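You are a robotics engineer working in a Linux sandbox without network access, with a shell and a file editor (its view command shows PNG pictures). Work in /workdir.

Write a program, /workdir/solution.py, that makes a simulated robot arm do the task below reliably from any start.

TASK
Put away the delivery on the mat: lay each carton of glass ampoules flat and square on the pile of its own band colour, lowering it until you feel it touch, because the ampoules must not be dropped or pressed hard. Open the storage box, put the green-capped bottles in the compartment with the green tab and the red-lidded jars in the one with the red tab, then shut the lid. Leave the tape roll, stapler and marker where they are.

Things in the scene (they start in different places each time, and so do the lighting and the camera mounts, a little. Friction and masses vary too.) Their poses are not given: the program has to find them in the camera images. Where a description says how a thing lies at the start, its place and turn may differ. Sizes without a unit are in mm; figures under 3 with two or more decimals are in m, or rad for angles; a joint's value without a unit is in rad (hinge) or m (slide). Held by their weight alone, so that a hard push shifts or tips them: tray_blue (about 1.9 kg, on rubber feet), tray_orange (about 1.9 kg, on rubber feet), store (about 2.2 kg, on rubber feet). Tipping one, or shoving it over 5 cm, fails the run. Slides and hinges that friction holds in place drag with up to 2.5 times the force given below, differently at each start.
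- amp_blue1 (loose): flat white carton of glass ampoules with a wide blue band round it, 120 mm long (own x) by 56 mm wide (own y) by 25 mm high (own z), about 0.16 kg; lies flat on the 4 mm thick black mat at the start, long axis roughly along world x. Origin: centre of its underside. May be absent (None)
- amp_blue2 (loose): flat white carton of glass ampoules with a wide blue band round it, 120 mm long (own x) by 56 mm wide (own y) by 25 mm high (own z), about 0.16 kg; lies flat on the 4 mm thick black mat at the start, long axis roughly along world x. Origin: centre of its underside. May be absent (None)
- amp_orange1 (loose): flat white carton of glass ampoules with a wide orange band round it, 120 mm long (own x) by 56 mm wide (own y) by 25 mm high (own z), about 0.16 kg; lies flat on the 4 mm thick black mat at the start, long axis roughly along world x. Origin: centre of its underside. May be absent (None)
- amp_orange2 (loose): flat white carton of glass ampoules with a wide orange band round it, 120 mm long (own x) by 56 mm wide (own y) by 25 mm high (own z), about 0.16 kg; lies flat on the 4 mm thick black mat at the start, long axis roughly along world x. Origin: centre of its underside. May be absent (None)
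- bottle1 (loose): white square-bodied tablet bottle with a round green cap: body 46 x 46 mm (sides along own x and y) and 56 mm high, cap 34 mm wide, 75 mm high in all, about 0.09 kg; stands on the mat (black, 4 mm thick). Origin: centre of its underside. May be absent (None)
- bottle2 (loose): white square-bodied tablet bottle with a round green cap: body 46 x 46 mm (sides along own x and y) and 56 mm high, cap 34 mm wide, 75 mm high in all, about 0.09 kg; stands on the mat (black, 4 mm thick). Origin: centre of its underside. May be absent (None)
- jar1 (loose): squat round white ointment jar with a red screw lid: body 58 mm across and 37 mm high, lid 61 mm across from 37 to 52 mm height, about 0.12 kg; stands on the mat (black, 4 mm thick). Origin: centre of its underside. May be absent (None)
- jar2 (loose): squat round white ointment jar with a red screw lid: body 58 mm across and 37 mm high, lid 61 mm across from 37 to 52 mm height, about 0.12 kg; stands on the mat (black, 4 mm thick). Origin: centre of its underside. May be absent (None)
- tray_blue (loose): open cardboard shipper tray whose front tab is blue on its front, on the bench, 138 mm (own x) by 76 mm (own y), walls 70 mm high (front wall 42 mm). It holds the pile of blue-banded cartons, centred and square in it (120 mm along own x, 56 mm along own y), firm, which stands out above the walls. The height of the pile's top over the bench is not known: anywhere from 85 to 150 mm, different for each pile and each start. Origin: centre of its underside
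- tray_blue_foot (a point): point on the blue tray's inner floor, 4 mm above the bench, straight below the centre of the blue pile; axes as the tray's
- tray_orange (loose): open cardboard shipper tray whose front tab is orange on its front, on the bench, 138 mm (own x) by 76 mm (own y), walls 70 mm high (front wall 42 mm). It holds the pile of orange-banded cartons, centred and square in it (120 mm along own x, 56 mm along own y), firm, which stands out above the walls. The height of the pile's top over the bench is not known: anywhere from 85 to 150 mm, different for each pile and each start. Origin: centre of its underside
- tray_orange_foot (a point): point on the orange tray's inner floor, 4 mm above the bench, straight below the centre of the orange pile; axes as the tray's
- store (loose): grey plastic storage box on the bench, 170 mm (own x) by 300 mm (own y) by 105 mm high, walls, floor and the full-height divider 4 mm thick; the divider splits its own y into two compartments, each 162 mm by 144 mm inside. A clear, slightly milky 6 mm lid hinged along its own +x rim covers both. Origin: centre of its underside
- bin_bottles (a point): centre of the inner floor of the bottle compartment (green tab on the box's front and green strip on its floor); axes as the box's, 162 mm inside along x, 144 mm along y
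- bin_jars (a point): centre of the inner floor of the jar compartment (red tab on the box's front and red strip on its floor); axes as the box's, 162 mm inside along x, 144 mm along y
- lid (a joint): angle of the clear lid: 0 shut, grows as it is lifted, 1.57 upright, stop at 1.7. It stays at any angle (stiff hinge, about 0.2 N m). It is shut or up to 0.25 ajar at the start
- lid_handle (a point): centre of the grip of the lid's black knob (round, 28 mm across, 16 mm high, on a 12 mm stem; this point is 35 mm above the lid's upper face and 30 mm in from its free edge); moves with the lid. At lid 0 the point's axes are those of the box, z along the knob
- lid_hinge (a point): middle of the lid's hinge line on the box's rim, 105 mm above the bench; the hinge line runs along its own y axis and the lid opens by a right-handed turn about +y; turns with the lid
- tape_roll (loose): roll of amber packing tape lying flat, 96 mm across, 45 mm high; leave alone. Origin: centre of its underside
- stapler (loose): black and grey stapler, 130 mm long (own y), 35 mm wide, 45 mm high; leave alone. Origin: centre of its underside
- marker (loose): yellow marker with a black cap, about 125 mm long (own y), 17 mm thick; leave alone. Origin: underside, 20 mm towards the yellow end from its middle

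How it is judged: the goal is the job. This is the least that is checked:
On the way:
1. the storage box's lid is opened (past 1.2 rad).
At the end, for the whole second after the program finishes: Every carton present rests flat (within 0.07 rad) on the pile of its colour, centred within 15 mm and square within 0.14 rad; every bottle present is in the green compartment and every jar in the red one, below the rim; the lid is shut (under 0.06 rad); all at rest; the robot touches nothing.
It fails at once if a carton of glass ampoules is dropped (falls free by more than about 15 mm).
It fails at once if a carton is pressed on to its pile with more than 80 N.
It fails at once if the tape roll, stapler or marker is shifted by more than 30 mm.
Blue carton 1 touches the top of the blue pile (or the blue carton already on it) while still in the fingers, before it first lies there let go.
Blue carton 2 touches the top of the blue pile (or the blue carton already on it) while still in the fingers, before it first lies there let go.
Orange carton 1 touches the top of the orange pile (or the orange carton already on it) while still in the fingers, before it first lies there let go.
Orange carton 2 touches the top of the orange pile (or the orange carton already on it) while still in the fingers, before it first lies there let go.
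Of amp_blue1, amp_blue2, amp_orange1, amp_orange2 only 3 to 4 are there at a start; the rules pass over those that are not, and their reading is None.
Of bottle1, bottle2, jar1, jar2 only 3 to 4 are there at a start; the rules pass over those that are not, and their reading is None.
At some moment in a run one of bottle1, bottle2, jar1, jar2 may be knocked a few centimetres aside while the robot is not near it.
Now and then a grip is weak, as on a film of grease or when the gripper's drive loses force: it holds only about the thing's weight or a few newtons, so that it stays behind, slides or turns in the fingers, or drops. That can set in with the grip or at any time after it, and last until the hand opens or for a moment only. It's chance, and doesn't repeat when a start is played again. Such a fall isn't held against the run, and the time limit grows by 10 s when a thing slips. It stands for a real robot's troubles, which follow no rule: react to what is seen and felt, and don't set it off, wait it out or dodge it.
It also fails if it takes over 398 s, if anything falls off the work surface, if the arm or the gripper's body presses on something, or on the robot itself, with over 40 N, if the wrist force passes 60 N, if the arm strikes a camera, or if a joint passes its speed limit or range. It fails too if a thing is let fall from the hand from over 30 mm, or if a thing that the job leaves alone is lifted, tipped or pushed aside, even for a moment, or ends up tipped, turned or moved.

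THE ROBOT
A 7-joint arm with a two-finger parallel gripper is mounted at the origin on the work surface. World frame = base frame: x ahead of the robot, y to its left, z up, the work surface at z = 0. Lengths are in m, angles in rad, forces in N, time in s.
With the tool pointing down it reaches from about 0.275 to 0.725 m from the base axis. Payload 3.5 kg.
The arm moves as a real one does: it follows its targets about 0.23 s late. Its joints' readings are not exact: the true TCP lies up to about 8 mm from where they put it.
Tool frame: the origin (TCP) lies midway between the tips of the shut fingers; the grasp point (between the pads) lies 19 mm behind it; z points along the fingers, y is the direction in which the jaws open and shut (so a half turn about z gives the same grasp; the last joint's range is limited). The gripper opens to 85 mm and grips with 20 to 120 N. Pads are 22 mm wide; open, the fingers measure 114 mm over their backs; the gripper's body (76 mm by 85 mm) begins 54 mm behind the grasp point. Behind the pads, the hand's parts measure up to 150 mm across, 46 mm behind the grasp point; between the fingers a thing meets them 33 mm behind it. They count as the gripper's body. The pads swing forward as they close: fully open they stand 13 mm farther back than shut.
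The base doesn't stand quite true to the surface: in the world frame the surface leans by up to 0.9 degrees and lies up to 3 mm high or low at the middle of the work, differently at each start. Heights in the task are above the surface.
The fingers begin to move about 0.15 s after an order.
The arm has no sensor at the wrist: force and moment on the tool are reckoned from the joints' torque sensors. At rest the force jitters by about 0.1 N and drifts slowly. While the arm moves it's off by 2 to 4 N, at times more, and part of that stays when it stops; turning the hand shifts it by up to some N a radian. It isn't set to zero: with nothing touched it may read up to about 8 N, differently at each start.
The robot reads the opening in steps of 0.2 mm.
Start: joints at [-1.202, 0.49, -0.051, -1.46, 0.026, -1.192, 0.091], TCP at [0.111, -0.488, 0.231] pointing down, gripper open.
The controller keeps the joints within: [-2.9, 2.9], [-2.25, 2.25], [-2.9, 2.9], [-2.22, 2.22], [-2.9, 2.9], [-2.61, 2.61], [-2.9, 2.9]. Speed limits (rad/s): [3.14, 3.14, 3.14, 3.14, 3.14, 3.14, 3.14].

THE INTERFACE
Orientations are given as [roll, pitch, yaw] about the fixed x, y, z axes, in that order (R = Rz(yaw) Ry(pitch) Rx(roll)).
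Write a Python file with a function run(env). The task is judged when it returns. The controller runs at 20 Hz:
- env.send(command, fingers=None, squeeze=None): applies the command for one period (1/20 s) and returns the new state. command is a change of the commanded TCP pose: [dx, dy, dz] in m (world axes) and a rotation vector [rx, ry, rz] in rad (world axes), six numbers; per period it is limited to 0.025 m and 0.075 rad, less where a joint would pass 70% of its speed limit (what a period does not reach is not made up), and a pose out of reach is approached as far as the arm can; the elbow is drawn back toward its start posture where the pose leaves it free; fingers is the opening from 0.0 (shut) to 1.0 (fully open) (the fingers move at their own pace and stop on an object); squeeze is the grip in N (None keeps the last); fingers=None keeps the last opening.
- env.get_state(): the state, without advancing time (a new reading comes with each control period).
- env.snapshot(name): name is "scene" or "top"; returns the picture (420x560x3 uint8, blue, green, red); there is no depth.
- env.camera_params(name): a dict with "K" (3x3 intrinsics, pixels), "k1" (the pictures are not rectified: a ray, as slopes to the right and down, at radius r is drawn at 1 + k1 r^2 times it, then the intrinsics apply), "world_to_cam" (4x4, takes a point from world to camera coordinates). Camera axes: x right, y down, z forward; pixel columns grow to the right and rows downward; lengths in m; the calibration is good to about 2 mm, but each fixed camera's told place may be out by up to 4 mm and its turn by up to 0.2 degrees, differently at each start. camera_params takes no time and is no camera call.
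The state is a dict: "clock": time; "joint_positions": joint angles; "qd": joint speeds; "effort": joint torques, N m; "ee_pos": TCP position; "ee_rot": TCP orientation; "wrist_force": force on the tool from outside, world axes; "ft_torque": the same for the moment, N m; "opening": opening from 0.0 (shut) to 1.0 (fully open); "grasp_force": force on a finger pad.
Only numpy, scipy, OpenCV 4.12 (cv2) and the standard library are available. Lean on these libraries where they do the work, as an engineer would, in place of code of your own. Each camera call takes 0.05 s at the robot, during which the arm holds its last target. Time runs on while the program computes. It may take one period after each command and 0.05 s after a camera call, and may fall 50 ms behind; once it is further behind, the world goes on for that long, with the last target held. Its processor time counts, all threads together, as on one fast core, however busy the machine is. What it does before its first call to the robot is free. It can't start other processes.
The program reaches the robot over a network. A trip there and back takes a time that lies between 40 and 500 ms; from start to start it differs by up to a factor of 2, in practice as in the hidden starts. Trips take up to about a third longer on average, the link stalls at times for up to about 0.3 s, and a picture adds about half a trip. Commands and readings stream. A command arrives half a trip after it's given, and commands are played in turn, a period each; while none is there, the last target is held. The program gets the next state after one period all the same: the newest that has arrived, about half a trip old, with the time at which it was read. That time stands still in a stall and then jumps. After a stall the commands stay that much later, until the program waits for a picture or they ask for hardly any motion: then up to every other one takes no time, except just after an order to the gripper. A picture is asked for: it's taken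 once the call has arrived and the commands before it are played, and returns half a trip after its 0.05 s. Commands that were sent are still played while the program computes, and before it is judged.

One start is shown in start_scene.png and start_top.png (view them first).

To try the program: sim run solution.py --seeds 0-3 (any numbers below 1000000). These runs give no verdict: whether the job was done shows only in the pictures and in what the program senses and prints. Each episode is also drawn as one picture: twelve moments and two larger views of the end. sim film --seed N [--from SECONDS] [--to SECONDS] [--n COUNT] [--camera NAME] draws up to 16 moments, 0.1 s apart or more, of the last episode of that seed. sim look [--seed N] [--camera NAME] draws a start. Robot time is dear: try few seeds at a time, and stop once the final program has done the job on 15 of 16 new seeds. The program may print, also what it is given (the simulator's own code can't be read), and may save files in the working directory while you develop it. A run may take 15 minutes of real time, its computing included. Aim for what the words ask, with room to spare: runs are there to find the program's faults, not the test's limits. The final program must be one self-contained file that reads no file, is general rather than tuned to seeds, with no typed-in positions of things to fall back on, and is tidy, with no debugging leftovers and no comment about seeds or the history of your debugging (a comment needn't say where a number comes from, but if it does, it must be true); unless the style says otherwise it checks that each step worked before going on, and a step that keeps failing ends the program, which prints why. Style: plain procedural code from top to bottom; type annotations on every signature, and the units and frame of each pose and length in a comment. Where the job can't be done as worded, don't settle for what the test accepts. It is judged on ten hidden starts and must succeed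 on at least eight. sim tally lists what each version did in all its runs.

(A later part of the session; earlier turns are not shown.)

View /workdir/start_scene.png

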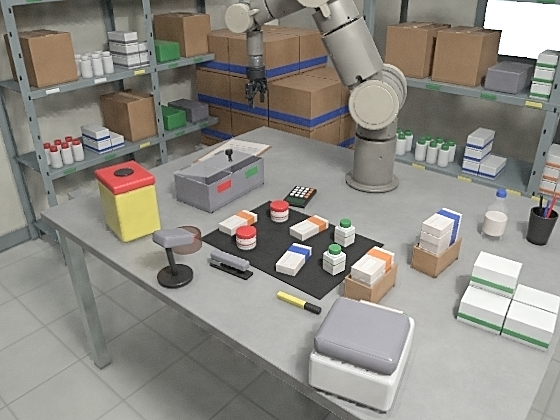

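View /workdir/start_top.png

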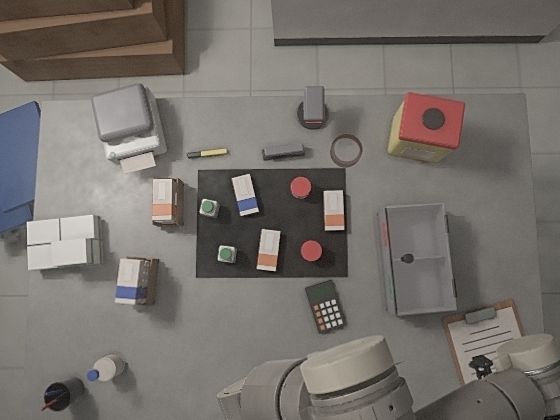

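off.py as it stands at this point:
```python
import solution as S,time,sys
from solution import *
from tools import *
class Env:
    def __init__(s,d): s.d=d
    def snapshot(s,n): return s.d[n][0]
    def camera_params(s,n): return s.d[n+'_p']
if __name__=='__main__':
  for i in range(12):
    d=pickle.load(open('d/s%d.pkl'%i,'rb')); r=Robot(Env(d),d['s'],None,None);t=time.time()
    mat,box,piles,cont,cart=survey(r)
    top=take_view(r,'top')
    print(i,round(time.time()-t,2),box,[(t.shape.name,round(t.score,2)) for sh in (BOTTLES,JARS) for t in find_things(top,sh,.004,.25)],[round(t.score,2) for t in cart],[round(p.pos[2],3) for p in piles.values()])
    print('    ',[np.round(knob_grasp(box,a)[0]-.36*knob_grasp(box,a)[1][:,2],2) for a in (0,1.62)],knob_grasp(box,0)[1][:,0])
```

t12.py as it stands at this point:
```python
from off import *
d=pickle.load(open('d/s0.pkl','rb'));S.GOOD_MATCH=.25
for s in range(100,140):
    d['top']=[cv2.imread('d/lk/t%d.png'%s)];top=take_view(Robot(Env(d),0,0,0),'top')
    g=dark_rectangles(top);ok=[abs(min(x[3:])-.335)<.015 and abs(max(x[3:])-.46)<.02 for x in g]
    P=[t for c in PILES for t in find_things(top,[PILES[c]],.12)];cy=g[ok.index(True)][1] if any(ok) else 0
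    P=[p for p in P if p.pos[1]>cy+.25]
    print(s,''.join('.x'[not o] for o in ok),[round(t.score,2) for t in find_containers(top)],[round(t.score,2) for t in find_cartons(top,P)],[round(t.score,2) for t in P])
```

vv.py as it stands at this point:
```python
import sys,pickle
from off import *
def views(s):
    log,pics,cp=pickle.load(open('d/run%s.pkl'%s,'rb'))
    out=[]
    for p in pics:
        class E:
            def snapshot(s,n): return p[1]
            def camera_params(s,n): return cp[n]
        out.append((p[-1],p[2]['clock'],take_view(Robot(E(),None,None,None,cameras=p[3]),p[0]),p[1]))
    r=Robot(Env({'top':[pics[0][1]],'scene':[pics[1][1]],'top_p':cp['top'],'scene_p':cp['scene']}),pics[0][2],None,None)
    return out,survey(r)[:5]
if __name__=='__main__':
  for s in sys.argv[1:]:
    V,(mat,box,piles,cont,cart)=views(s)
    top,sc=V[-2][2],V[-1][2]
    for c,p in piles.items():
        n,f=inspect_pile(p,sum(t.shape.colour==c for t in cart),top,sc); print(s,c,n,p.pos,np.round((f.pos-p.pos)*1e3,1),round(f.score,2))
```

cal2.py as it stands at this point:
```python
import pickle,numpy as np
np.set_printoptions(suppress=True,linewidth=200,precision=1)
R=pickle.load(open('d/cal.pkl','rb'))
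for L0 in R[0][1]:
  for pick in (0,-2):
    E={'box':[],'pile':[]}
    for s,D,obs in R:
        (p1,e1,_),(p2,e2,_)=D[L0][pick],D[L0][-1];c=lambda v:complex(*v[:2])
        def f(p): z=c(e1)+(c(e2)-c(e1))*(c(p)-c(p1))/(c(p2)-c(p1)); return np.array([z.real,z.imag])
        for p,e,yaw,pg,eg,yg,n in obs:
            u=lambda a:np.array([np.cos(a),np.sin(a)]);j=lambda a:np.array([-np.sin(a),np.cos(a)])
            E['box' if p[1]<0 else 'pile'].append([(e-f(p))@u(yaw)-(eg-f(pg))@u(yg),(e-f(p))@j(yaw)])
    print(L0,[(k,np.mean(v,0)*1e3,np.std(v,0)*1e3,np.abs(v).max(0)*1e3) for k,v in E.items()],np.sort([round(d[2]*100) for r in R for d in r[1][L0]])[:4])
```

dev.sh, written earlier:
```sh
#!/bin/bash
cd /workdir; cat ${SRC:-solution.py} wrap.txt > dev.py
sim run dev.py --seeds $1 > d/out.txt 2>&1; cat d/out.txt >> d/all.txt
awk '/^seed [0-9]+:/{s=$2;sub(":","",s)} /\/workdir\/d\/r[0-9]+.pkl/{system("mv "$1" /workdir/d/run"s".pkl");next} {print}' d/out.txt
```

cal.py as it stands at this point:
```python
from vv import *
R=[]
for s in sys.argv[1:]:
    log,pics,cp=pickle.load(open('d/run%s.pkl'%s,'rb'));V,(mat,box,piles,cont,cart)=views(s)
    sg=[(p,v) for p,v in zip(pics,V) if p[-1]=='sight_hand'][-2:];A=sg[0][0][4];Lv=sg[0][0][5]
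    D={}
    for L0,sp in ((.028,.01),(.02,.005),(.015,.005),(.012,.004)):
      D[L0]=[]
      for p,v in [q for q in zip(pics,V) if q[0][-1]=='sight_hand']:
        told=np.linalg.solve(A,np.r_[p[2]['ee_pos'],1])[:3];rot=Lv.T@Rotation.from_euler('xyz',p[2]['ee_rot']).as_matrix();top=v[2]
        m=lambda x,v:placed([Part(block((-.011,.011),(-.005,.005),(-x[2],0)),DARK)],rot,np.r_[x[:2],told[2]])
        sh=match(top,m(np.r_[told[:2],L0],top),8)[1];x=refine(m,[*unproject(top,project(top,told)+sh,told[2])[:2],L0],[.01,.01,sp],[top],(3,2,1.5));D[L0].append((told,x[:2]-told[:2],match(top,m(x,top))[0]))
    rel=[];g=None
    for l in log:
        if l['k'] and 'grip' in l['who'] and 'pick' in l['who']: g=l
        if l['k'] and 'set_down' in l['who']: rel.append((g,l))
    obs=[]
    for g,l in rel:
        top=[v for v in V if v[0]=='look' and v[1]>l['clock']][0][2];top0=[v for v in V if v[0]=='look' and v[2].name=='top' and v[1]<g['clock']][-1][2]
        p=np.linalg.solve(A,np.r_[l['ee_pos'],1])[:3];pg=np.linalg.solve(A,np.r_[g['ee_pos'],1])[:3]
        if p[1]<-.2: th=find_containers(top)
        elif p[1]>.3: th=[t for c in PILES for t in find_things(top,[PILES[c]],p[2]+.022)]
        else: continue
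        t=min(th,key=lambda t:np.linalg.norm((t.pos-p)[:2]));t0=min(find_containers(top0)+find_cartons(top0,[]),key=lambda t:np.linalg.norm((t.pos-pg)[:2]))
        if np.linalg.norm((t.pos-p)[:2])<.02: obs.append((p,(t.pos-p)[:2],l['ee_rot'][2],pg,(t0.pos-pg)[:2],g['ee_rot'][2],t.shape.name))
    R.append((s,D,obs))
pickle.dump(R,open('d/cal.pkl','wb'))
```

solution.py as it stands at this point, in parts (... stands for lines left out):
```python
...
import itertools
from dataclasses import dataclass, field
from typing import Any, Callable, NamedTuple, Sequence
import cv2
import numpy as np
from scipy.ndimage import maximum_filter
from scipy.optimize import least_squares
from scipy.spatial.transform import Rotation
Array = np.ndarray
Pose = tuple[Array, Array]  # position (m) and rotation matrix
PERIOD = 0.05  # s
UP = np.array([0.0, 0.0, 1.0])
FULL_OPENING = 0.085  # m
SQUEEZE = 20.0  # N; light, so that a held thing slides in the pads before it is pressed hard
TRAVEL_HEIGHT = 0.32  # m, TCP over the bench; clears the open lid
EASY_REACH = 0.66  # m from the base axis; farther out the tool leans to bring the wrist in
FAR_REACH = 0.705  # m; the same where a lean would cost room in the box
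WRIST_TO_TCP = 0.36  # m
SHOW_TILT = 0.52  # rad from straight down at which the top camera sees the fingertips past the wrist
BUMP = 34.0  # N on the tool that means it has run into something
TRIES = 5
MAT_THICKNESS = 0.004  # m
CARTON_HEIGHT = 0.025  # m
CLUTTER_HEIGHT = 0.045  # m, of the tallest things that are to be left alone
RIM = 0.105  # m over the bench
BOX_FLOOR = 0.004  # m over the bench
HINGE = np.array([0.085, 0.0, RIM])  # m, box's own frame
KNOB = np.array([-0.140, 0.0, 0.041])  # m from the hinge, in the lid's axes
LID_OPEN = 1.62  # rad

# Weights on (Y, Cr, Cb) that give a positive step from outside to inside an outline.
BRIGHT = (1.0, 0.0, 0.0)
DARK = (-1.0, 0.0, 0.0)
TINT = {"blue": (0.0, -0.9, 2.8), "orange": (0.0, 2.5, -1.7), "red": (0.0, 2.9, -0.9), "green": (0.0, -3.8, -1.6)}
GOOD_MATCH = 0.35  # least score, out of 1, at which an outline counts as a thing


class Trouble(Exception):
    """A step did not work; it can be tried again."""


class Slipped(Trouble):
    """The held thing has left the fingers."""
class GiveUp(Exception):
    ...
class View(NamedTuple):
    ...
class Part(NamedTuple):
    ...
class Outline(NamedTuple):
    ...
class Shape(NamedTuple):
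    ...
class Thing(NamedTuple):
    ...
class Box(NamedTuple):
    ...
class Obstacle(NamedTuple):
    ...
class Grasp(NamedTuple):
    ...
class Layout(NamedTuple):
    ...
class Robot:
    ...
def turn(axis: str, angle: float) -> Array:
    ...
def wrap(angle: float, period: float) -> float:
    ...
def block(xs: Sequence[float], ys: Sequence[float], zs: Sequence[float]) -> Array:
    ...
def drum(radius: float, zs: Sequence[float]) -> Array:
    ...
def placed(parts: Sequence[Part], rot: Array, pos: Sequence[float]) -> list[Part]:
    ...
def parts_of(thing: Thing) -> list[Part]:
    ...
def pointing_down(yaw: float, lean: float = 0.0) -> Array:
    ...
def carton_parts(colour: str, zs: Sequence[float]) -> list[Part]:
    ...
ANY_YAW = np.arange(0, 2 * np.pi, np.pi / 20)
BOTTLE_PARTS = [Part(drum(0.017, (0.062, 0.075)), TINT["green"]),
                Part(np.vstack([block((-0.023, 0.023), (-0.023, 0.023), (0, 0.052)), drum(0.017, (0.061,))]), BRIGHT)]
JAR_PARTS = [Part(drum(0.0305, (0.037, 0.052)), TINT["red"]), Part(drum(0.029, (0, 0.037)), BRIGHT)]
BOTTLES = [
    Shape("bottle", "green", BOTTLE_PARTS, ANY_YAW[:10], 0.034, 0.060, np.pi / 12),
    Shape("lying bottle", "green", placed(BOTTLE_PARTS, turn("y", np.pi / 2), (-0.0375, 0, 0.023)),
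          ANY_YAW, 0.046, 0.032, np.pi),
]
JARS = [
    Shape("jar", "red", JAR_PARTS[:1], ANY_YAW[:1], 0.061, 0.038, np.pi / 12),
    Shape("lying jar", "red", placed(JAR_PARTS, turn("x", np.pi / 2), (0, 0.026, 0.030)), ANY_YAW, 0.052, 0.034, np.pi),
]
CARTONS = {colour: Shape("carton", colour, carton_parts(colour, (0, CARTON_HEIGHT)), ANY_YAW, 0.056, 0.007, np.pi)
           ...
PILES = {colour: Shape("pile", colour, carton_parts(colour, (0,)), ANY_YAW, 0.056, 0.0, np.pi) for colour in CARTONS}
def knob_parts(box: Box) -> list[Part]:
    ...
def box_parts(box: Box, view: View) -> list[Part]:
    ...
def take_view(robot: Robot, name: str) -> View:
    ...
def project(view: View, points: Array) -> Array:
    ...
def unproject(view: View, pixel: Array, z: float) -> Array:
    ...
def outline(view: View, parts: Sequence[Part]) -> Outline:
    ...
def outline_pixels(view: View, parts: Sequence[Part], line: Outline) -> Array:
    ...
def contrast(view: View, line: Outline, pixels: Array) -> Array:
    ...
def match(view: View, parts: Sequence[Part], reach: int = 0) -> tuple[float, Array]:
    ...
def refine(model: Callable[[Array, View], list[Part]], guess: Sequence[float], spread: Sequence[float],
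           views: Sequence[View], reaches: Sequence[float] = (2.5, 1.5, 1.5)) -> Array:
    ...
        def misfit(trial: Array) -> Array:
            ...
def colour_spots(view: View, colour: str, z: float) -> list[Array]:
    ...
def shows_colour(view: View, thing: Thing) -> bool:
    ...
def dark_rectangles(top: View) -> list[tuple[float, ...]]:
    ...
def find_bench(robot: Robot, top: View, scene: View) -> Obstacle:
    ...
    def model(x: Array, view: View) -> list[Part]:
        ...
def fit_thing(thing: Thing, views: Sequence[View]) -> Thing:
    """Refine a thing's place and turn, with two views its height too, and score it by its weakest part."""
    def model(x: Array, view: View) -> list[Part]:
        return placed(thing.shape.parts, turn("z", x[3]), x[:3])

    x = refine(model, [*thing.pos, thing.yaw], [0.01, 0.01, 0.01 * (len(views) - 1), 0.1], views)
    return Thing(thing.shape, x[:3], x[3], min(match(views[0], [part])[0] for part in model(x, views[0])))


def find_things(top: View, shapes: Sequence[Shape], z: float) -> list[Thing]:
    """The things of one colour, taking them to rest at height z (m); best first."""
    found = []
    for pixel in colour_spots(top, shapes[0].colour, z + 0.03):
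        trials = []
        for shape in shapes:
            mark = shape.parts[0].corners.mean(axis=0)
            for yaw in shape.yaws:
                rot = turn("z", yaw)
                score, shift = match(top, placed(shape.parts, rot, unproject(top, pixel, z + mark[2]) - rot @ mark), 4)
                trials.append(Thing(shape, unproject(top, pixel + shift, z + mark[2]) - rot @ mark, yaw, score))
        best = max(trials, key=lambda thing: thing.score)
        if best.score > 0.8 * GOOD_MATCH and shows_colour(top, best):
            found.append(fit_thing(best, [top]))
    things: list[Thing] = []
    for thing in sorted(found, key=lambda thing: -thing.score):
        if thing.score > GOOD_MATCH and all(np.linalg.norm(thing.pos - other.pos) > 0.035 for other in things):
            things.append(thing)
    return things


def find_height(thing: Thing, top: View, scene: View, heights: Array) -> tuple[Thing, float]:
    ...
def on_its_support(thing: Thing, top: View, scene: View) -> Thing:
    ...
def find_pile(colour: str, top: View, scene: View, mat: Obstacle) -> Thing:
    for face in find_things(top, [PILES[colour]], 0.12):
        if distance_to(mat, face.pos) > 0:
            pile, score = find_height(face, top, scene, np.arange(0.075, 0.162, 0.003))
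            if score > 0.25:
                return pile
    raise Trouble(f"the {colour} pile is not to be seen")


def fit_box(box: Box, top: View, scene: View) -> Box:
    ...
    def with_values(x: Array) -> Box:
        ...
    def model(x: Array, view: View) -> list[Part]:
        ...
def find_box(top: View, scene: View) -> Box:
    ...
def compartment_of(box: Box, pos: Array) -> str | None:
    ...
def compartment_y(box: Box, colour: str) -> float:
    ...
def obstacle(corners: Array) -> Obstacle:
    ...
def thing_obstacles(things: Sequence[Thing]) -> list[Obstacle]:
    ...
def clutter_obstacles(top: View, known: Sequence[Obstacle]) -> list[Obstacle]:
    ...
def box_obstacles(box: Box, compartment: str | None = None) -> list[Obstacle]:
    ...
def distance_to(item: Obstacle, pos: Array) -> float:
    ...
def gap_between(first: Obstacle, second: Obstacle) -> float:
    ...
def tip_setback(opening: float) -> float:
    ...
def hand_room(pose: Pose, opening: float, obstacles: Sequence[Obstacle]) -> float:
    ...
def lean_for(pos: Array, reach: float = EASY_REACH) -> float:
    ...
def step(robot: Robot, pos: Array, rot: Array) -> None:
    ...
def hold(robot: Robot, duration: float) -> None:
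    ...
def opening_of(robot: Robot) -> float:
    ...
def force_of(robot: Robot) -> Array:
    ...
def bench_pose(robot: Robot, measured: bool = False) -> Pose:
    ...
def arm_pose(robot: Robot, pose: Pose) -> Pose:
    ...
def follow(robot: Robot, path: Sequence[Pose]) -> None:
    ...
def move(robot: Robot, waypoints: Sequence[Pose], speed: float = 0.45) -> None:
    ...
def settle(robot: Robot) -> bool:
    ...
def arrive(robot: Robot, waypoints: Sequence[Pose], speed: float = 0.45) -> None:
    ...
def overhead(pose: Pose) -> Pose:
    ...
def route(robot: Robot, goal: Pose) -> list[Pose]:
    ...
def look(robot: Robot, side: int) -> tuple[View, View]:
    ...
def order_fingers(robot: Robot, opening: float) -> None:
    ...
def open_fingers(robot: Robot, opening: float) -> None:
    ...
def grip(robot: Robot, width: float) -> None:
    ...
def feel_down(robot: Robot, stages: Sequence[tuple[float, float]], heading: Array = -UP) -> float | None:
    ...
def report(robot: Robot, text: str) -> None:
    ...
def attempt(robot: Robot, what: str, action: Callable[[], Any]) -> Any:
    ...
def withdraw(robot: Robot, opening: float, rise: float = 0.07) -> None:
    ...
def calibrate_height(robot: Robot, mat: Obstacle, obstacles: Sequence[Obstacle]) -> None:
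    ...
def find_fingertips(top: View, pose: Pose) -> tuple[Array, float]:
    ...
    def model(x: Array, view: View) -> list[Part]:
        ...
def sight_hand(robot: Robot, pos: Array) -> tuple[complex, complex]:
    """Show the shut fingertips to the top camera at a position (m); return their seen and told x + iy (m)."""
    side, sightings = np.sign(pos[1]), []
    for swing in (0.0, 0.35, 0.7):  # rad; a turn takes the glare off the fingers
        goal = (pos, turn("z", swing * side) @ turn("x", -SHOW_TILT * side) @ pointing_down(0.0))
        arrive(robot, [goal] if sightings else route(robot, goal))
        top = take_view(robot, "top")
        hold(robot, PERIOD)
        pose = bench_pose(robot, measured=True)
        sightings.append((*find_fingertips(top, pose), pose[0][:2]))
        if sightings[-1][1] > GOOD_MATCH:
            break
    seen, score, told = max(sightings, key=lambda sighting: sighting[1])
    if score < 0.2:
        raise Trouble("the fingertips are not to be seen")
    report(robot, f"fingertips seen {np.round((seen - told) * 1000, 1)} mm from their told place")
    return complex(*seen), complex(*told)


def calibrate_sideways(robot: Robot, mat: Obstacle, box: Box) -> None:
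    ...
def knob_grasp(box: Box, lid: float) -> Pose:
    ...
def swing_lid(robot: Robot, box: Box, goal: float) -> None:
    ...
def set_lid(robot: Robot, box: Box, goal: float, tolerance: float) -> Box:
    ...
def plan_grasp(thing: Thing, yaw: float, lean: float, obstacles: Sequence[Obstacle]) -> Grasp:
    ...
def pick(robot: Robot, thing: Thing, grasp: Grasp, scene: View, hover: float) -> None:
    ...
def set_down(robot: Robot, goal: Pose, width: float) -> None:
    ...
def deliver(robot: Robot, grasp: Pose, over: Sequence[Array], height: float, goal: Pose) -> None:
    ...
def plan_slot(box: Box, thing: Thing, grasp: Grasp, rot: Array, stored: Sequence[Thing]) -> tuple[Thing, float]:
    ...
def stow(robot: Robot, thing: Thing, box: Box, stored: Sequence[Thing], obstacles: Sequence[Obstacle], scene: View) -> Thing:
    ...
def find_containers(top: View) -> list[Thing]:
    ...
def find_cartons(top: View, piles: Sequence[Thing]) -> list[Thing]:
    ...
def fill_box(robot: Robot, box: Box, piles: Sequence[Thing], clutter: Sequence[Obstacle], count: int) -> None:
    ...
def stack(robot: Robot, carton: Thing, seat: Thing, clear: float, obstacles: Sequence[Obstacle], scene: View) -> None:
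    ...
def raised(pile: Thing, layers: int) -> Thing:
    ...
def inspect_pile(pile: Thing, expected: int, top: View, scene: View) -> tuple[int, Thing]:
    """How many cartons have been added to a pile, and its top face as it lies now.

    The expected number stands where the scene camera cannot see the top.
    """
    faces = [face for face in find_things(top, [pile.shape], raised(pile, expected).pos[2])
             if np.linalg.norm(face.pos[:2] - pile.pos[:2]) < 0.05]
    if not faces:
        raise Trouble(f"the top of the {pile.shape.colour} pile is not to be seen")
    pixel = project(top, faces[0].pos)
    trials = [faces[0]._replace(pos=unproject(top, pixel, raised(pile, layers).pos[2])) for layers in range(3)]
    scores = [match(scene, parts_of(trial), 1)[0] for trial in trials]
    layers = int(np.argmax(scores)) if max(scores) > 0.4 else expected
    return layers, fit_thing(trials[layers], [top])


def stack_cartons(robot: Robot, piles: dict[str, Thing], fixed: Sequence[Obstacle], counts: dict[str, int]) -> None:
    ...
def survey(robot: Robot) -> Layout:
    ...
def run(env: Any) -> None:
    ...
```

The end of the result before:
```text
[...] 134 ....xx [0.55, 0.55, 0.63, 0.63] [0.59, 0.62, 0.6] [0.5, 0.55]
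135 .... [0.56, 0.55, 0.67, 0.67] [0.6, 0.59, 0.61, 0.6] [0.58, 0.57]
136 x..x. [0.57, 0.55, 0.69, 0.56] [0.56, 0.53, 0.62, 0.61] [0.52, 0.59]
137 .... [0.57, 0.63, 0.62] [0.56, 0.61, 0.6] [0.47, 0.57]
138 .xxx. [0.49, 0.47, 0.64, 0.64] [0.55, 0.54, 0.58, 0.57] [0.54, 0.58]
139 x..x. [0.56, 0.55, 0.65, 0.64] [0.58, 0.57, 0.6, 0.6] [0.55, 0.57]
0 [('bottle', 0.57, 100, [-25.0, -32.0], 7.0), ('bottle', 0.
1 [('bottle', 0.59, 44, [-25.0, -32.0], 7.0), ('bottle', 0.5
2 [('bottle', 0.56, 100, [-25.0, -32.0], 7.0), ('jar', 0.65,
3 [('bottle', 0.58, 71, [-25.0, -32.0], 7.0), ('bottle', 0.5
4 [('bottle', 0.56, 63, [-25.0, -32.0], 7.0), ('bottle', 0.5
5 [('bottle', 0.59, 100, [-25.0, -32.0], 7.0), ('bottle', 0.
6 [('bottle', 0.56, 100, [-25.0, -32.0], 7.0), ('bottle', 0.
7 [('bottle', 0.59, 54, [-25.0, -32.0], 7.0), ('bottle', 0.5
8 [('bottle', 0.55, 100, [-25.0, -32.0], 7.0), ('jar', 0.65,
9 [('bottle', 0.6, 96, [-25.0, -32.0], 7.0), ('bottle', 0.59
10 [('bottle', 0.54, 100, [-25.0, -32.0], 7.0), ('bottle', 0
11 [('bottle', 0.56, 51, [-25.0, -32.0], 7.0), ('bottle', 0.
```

```bash
cd /workdir; cat > t13.py <<'E'
from off import *
d=pickle.load(open('d/s0.pkl','rb'));S.GOOD_MATCH=.25;ims=[]
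for s in (106,132,137,125):
    d['top']=[cv2.imread('d/lk/t%d.png'%s)];top=take_view(Robot(Env(d),0,0,0),'top')
    P=[t for c in PILES for t in find_things(top,[PILES[c]],.12) if t.pos[1]>.27]
    for t in P:
        u=project(top,parts_of(t)[0].corners.mean(0)).astype(int);c=top.image[u[1]-2:u[1]+3,u[0]-2:u[0]+3].mean((0,1))
        print(s,t.shape.colour,[round(match(top,[p])[0],2) for p in parts_of(t)],c.round(),np.degrees(np.arctan2(c[2],c[1])).round())
    ims.append(draw(S,d['top'][0],top,[],(90,150,200,330),4))
cv2.imwrite('d/a.png',np.hstack(ims))
E
python3 t13.py; sim look --seed 106 --camera scene
```

View /workdir/d/a.png

```text
106 blue [0.44, 0.67] [164.  -8.  19.] 113.0
106 orange [0.35, 0.77] [200.  17.  -9.] -28.0
132 blue [0.54, 0.64] [128. -13.  28.] 115.0
132 orange [0.44, 0.69] [190.  22. -13.] -30.0
137 blue [0.6, 0.47] [104. -15.  33.] 115.0
137 orange [0.57, 0.68] [137.  31. -20.] -33.0
125 blue [0.48, 0.68] [158.  -8.  24.] 108.0
125 orange [0.54, 0.7] [157.  28. -17.] -31.0
picture: /workdir/pics/look_48.png
```

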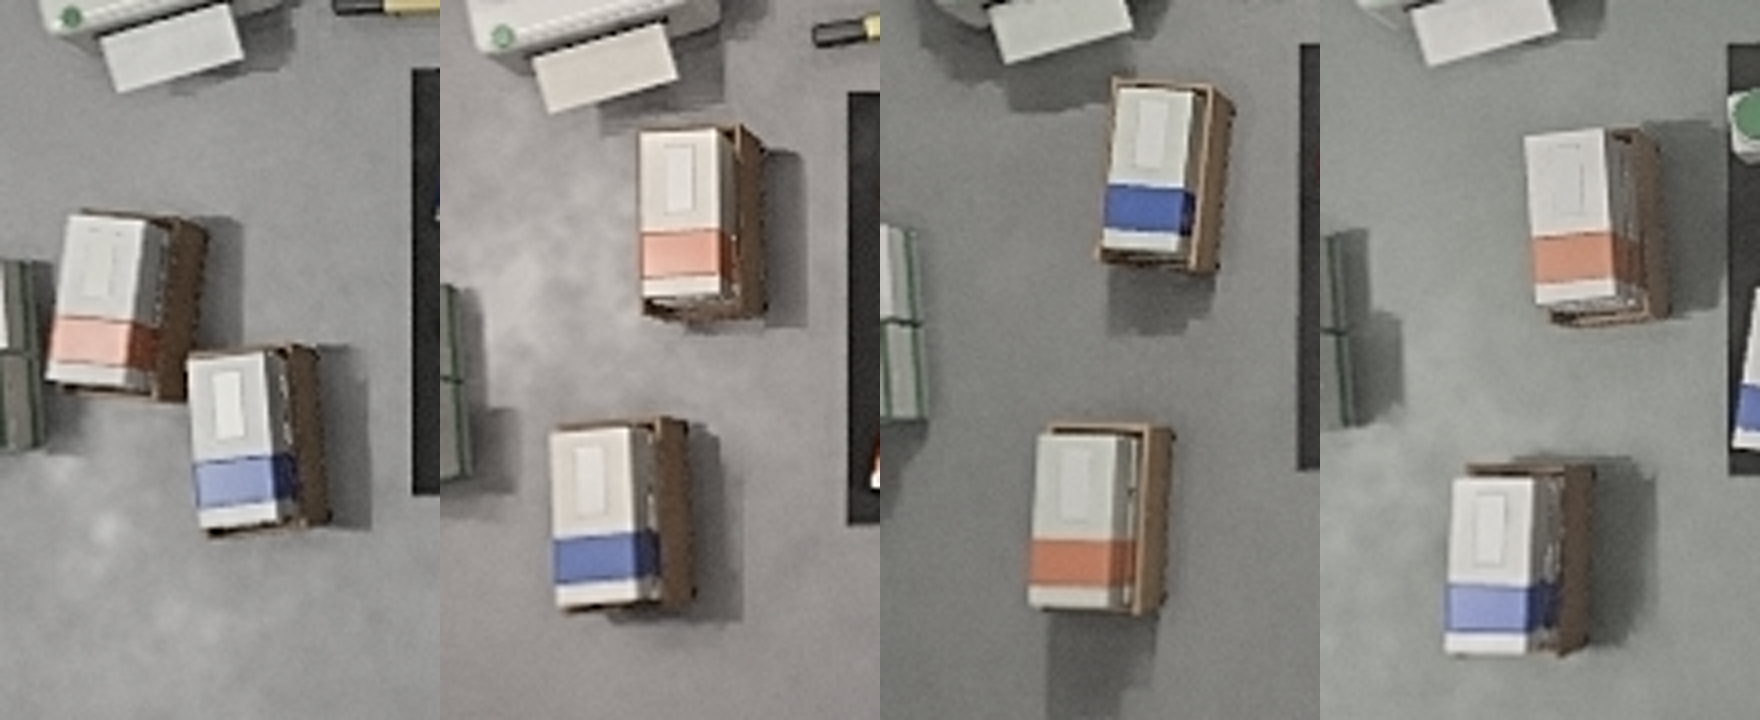

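```bash
cd /workdir; python3 - <<'E'
exec(open('ed.py').read())
rep('"orange": (0.0, 2.5, -1.7)','"orange": (0.0, 2.55, -1.62)')
rep("min(match(views[0], [part])[0] for part in model(x, views[0])))","match(views[0], model(x, views[0]))[0])")
rep('"""Refine a thing\'s place and turn, with two views its height too, and score it by its weakest part."""','"""Refine a thing\'s place and turn; with two views its height too."""')
between("def find_things(","    found = []\n    for pixel",'''def find_things(top: View, shapes: Sequence[Shape], z: float, least: float = GOOD_MATCH) -> list[Thing]:
    """The things of one colour, taken to rest at height z (m), whose every part scores at least as given; best first."""
''')
rep("- rot @ mark), 4)","- rot @ mark), 6)")
rep("        if thing.score > GOOD_MATCH and all(np.linalg.norm(thing.pos - other.pos) > 0.035 for other in things):",
"        whole = all(match(top, [part])[0] > least for part in parts_of(thing))\n        if whole and all(np.linalg.norm(thing.pos - other.pos) > 0.035 for other in things):")
rep("[PILES[colour]], 0.12)","[PILES[colour]], 0.12, FAINT_MATCH)");rep("raised(pile, expected).pos[2])","raised(pile, expected).pos[2], FAINT_MATCH)")
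rep("counts as a thing\n","counts as a thing\nFAINT_MATCH = 0.18  # the same for what is known to be there, but may be washed out by glare\n")
rep("    if score < 0.2:\n","    if score < FAINT_MATCH:\n")
save()
E
sed -i 's/;S.GOOD_MATCH=.25//; s/find_things(top,\[PILES\[c\]\],.12)/find_things(top,[PILES[c]],.12,FAINT_MATCH)/' t12.py; python3 t12.py | cut -d' ' -f1,3- > d/o.txt; python3 - <<'E'
import re
for l in open('/workdir/d/o.txt'):
    a=[eval(x) for x in re.findall(r'\[.*?\]',l)]
    if not(3<=len(a[0])<=4 and 3<=len(a[1])<=4 and len(a[2])==2): print(l,end='')
E
python3 vv.py 5 7 9 10 11
cat solution.py > inj.py; cat >> inj.py <<'E'


_swing, _stack, _setdown, _fill = swing_lid, stack, set_down, fill_box
N = dict(lid=0, stack=0, down=0)
def swing_lid(robot, box, goal):
    N['lid'] += 1
    return _swing(robot, box, 0.85 if N['lid'] in (1, 3) else goal)
def stack(robot, carton, seat, *a):
    N['stack'] += 1
    if N['stack'] == 1: seat = seat._replace(pos=seat.pos + (0.012, 0.004, 0), yaw=seat.yaw + 0.12)
    if N['stack'] == 3: N['down'] = 1
    return _stack(robot, carton, seat, *a)
def set_down(robot, goal, width):
    if N['down']:
        N['down'] = 0; raise Trouble('INJECTED abort')
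    return _setdown(robot, goal, width)
def fill_box(robot, box, piles, clutter, count):
    top, scene = look(robot, -1)
    things, cartons = find_containers(top), find_cartons(top, piles)
    jar = [t for t in things if t.shape.name == 'jar'][0]
    far = lambda c: min(np.linalg.norm(c.pos - t.pos) for t in things if t is not jar)
    c = max(cartons, key=far)
    g = plan_grasp(jar, 0, 0, thing_obstacles([t for t in things + cartons + piles if t is not jar]))
    pick(robot, jar, g, scene, .14)
    p = c.pos + turn('z', c.yaw) @ (0.02, 0, 0.025) + (g.pose[0] - jar.pos)
    deliver(robot, g.pose, [p], .14, (p, g.pose[1]))
    return _fill(robot, box, piles, clutter, count)
E
SRC=inj.py ./dev.sh 3
```

```text
101 [0.73, 0.73, 0.68] [0.77, 0.76, 0.79, 0.77] [0.58, 0.29, 0.6]
5 blue 2 [0.4895 0.4258 0.1457] [-0.2 -0.2 50. ] 0.69
5 orange 1 [0.3064 0.3753 0.0914] [-0.3 -3.3 25. ] 0.67
7 blue 2 [0.5813 0.3546 0.1082] [ 0.5 -0.  50. ] 0.62
7 orange 2 [0.4134 0.3688 0.1238] [-0.4 -0.1 50. ] 0.67
9 blue 2 [0.6253 0.3422 0.1234] [ 1.2 -0.1 50. ] 0.56
9 orange 2 [0.4251 0.3698 0.1023] [ 2.1 -1.2 50. ] 0.67
10 blue 2 [0.4249 0.3555 0.1014] [ 0.1 -0.2 50. ] 0.57
10 orange 1 [0.5926 0.3572 0.1355] [ 0.  -1.3 25. ] 0.62
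11 blue 2 [0.5894 0.3482 0.1052] [ 0.4 -0.2 50. ] 0.6
11 orange 1 [0.401  0.3444 0.1108] [ 0.9 -2.3 25. ] 0.67
seed 3: ran (317.81 s, 13.97 s of it while the program computed)
  peaks (forces smoothed over 0.04 s; joint_speed as a share of its limit): {'wrist_N': 22.05, 'joint_speed': 0.57}
  printed:
     19 s: mat felt -0.7 mm above where it was seen
     23 s: fingertips seen [-5.2  1.1] mm from their told place
     27 s: fingertips seen [5.7 1.5] mm from their told place
     42 s: the lid stands at 0.837 rad
     57 s: the lid stands at 1.608 rad
     81 s: touch felt 4.7 mm above the expected height
     87 s: stowing a bottle
    105 s: touch felt 0.9 mm above the expected height
    109 s: stowing a bottle
    129 s: touch felt -3.0 mm above the expected height
    133 s: stowing a jar
    158 s: touch felt 0.5 mm above the expected height
    178 s: the lid stands at 0.852 rad
    199 s: the lid stands at -0.005 rad
    200 s: taking a carton to the orange pile
    218 s: touch felt -0.2 mm above the expected height
    221 s: it lies 14.4 mm and 0.125 rad off the pile
    221 s: straightening the top carton of the orange pile
    240 s: touch felt 0.5 mm above the expected height
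    243 s: it lies 4.4 mm and 0.004 rad off the pile
    243 s: taking a carton to the blue pile
    266 s: touch felt 0.3 mm above the expected height
    267 s: INJECTED abort
    270 s: taking a carton to the blue pile
    289 s: touch felt -1.4 mm above the expected height
    292 s: it lies 4.2 mm and 0.004 rad off the pile
    292 s: taking a carton to the orange pile
    311 s: touch felt -2.3 mm above the expected height
    314 s: it lies 4.3 mm and 0.001 rad off the pile
    314 s: everything is put away
seed 3 drawn, picture: /workdir/pics/film_28_3.png
1 run
```

```bash
cd /workdir; python3 - <<'E'
s=open('cal.py').read()
s=s.replace("((.028,.01),(.02,.005),(.015,.005),(.012,.004))","((.028,.01),(.018,.004),(.014,.004),(.01,.004))")
s=s.replace("m(np.r_[told[:2],L0],top),8)[1];x=refine(m,[*unproject(top,project(top,told)+sh,told[2])[:2],L0],[.01,.01,sp],[top],(3,2,1.5));","m(np.r_[told[:2],.028],top),8)[1];x=refine(m,[*unproject(top,project(top,told)+sh,told[2])[:2],.028],[.01,.01,.01],[top],(3,2,1.5));x=x if L0==.028 else refine(m,[*x[:2],L0],[.01,.01,sp],[top],(1.5,1.5));")
s=s.replace("<.02: obs","<.02 and np.linalg.norm((t0.pos-pg)[:2])<.02 and pg[1]<.28: obs")
open('cal.py','w').write(s)
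E
python3 cal.py 0 1 2 3 4 5 6 7 8 9 10 11; python3 cal2.py; python3 - <<'E'
import pickle,numpy as np
np.set_printoptions(suppress=True,linewidth=200,precision=1)
for s,D,o in pickle.load(open('/workdir/d/cal.pkl','rb')):
    print(s,[[round(float(-(d[-1][1][0]-q[1][0])/(d[-1][0][1]-q[0][1])*1e3),1) for q in d[:-1]] for d in D.values()])
E
```

```text
0.028 [('box', array([-1.1,  0.1]), array([1.6, 0.9]), array([5.4, 2.1])), ('pile', array([ 0.3, -0.9]), array([1.5, 0.9]), array([3.6, 3.4]))] [25 32 41 41]
0.028 [('box', array([-1.2,  0.1]), array([1.6, 0.9]), array([5.4, 2.1])), ('pile', array([ 0.5, -0.9]), array([1.6, 1. ]), array([3.6, 3.7]))] [25 32 41 41]
0.018 [('box', array([-1. ,  0.1]), array([1.5, 0.9]), array([4.2, 1.8])), ('pile', array([ 0.2, -0.8]), array([1.4, 0.9]), array([3.4, 2.8]))] [34 43 43 43]
0.018 [('box', array([-1.1,  0.1]), array([1.6, 0.9]), array([4.2, 1.8])), ('pile', array([ 0.4, -0.8]), array([1.6, 0.9]), array([3.7, 3.1]))] [34 43 43 43]
0.014 [('box', array([-1.,  0.]), array([1.7, 0.9]), array([5., 2.])), ('pile', array([ 0.3, -0.8]), array([1.5, 1. ]), array([3.1, 2.7]))] [37 39 39 44]
0.014 [('box', array([-1.1,  0. ]), array([1.8, 0.9]), array([5., 2.])), ('pile', array([ 0.4, -0.8]), array([1.7, 0.9]), array([3.9, 2.8]))] [37 39 39 44]
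0.01 [('box', array([-1.1, -0. ]), array([1.7, 0.9]), array([4.9, 2. ])), ('pile', array([ 0.4, -0.8]), array([1.6, 1. ]), array([3.7, 2.6]))] [36 37 39 40]
0.01 [('box', array([-1.2, -0. ]), array([1.9, 0.9]), array([5., 2.])), ('pile', array([ 0.6, -0.8]), array([1.9, 1. ]), array([4.8, 2.8]))] [36 37 39 40]
0 [[10.4], [9.6], [9.6], [10.9]]
1 [[16.3], [18.5], [20.3], [20.2]]
2 [[8.1], [8.3], [9.6], [9.3]]
3 [[18.1], [14.5], [17.4], [17.2]]
4 [[11.7], [11.3], [11.6], [11.9]]
5 [[14.0], [13.7], [12.8], [14.3]]
6 [[15.9, 21.9], [16.8, 22.3], [17.9, 22.5], [19.6, 24.7]]
7 [[13.5], [12.9], [11.8], [11.2]]
8 [[10.8], [9.6], [6.8], [6.8]]
9 [[15.0], [15.9], [15.8], [15.7]]
10 [[9.6], [9.4], [9.1], [8.6]]
11 [[16.9, 14.8], [15.0, 12.3], [14.5, 11.5], [13.9, 12.2]]
```

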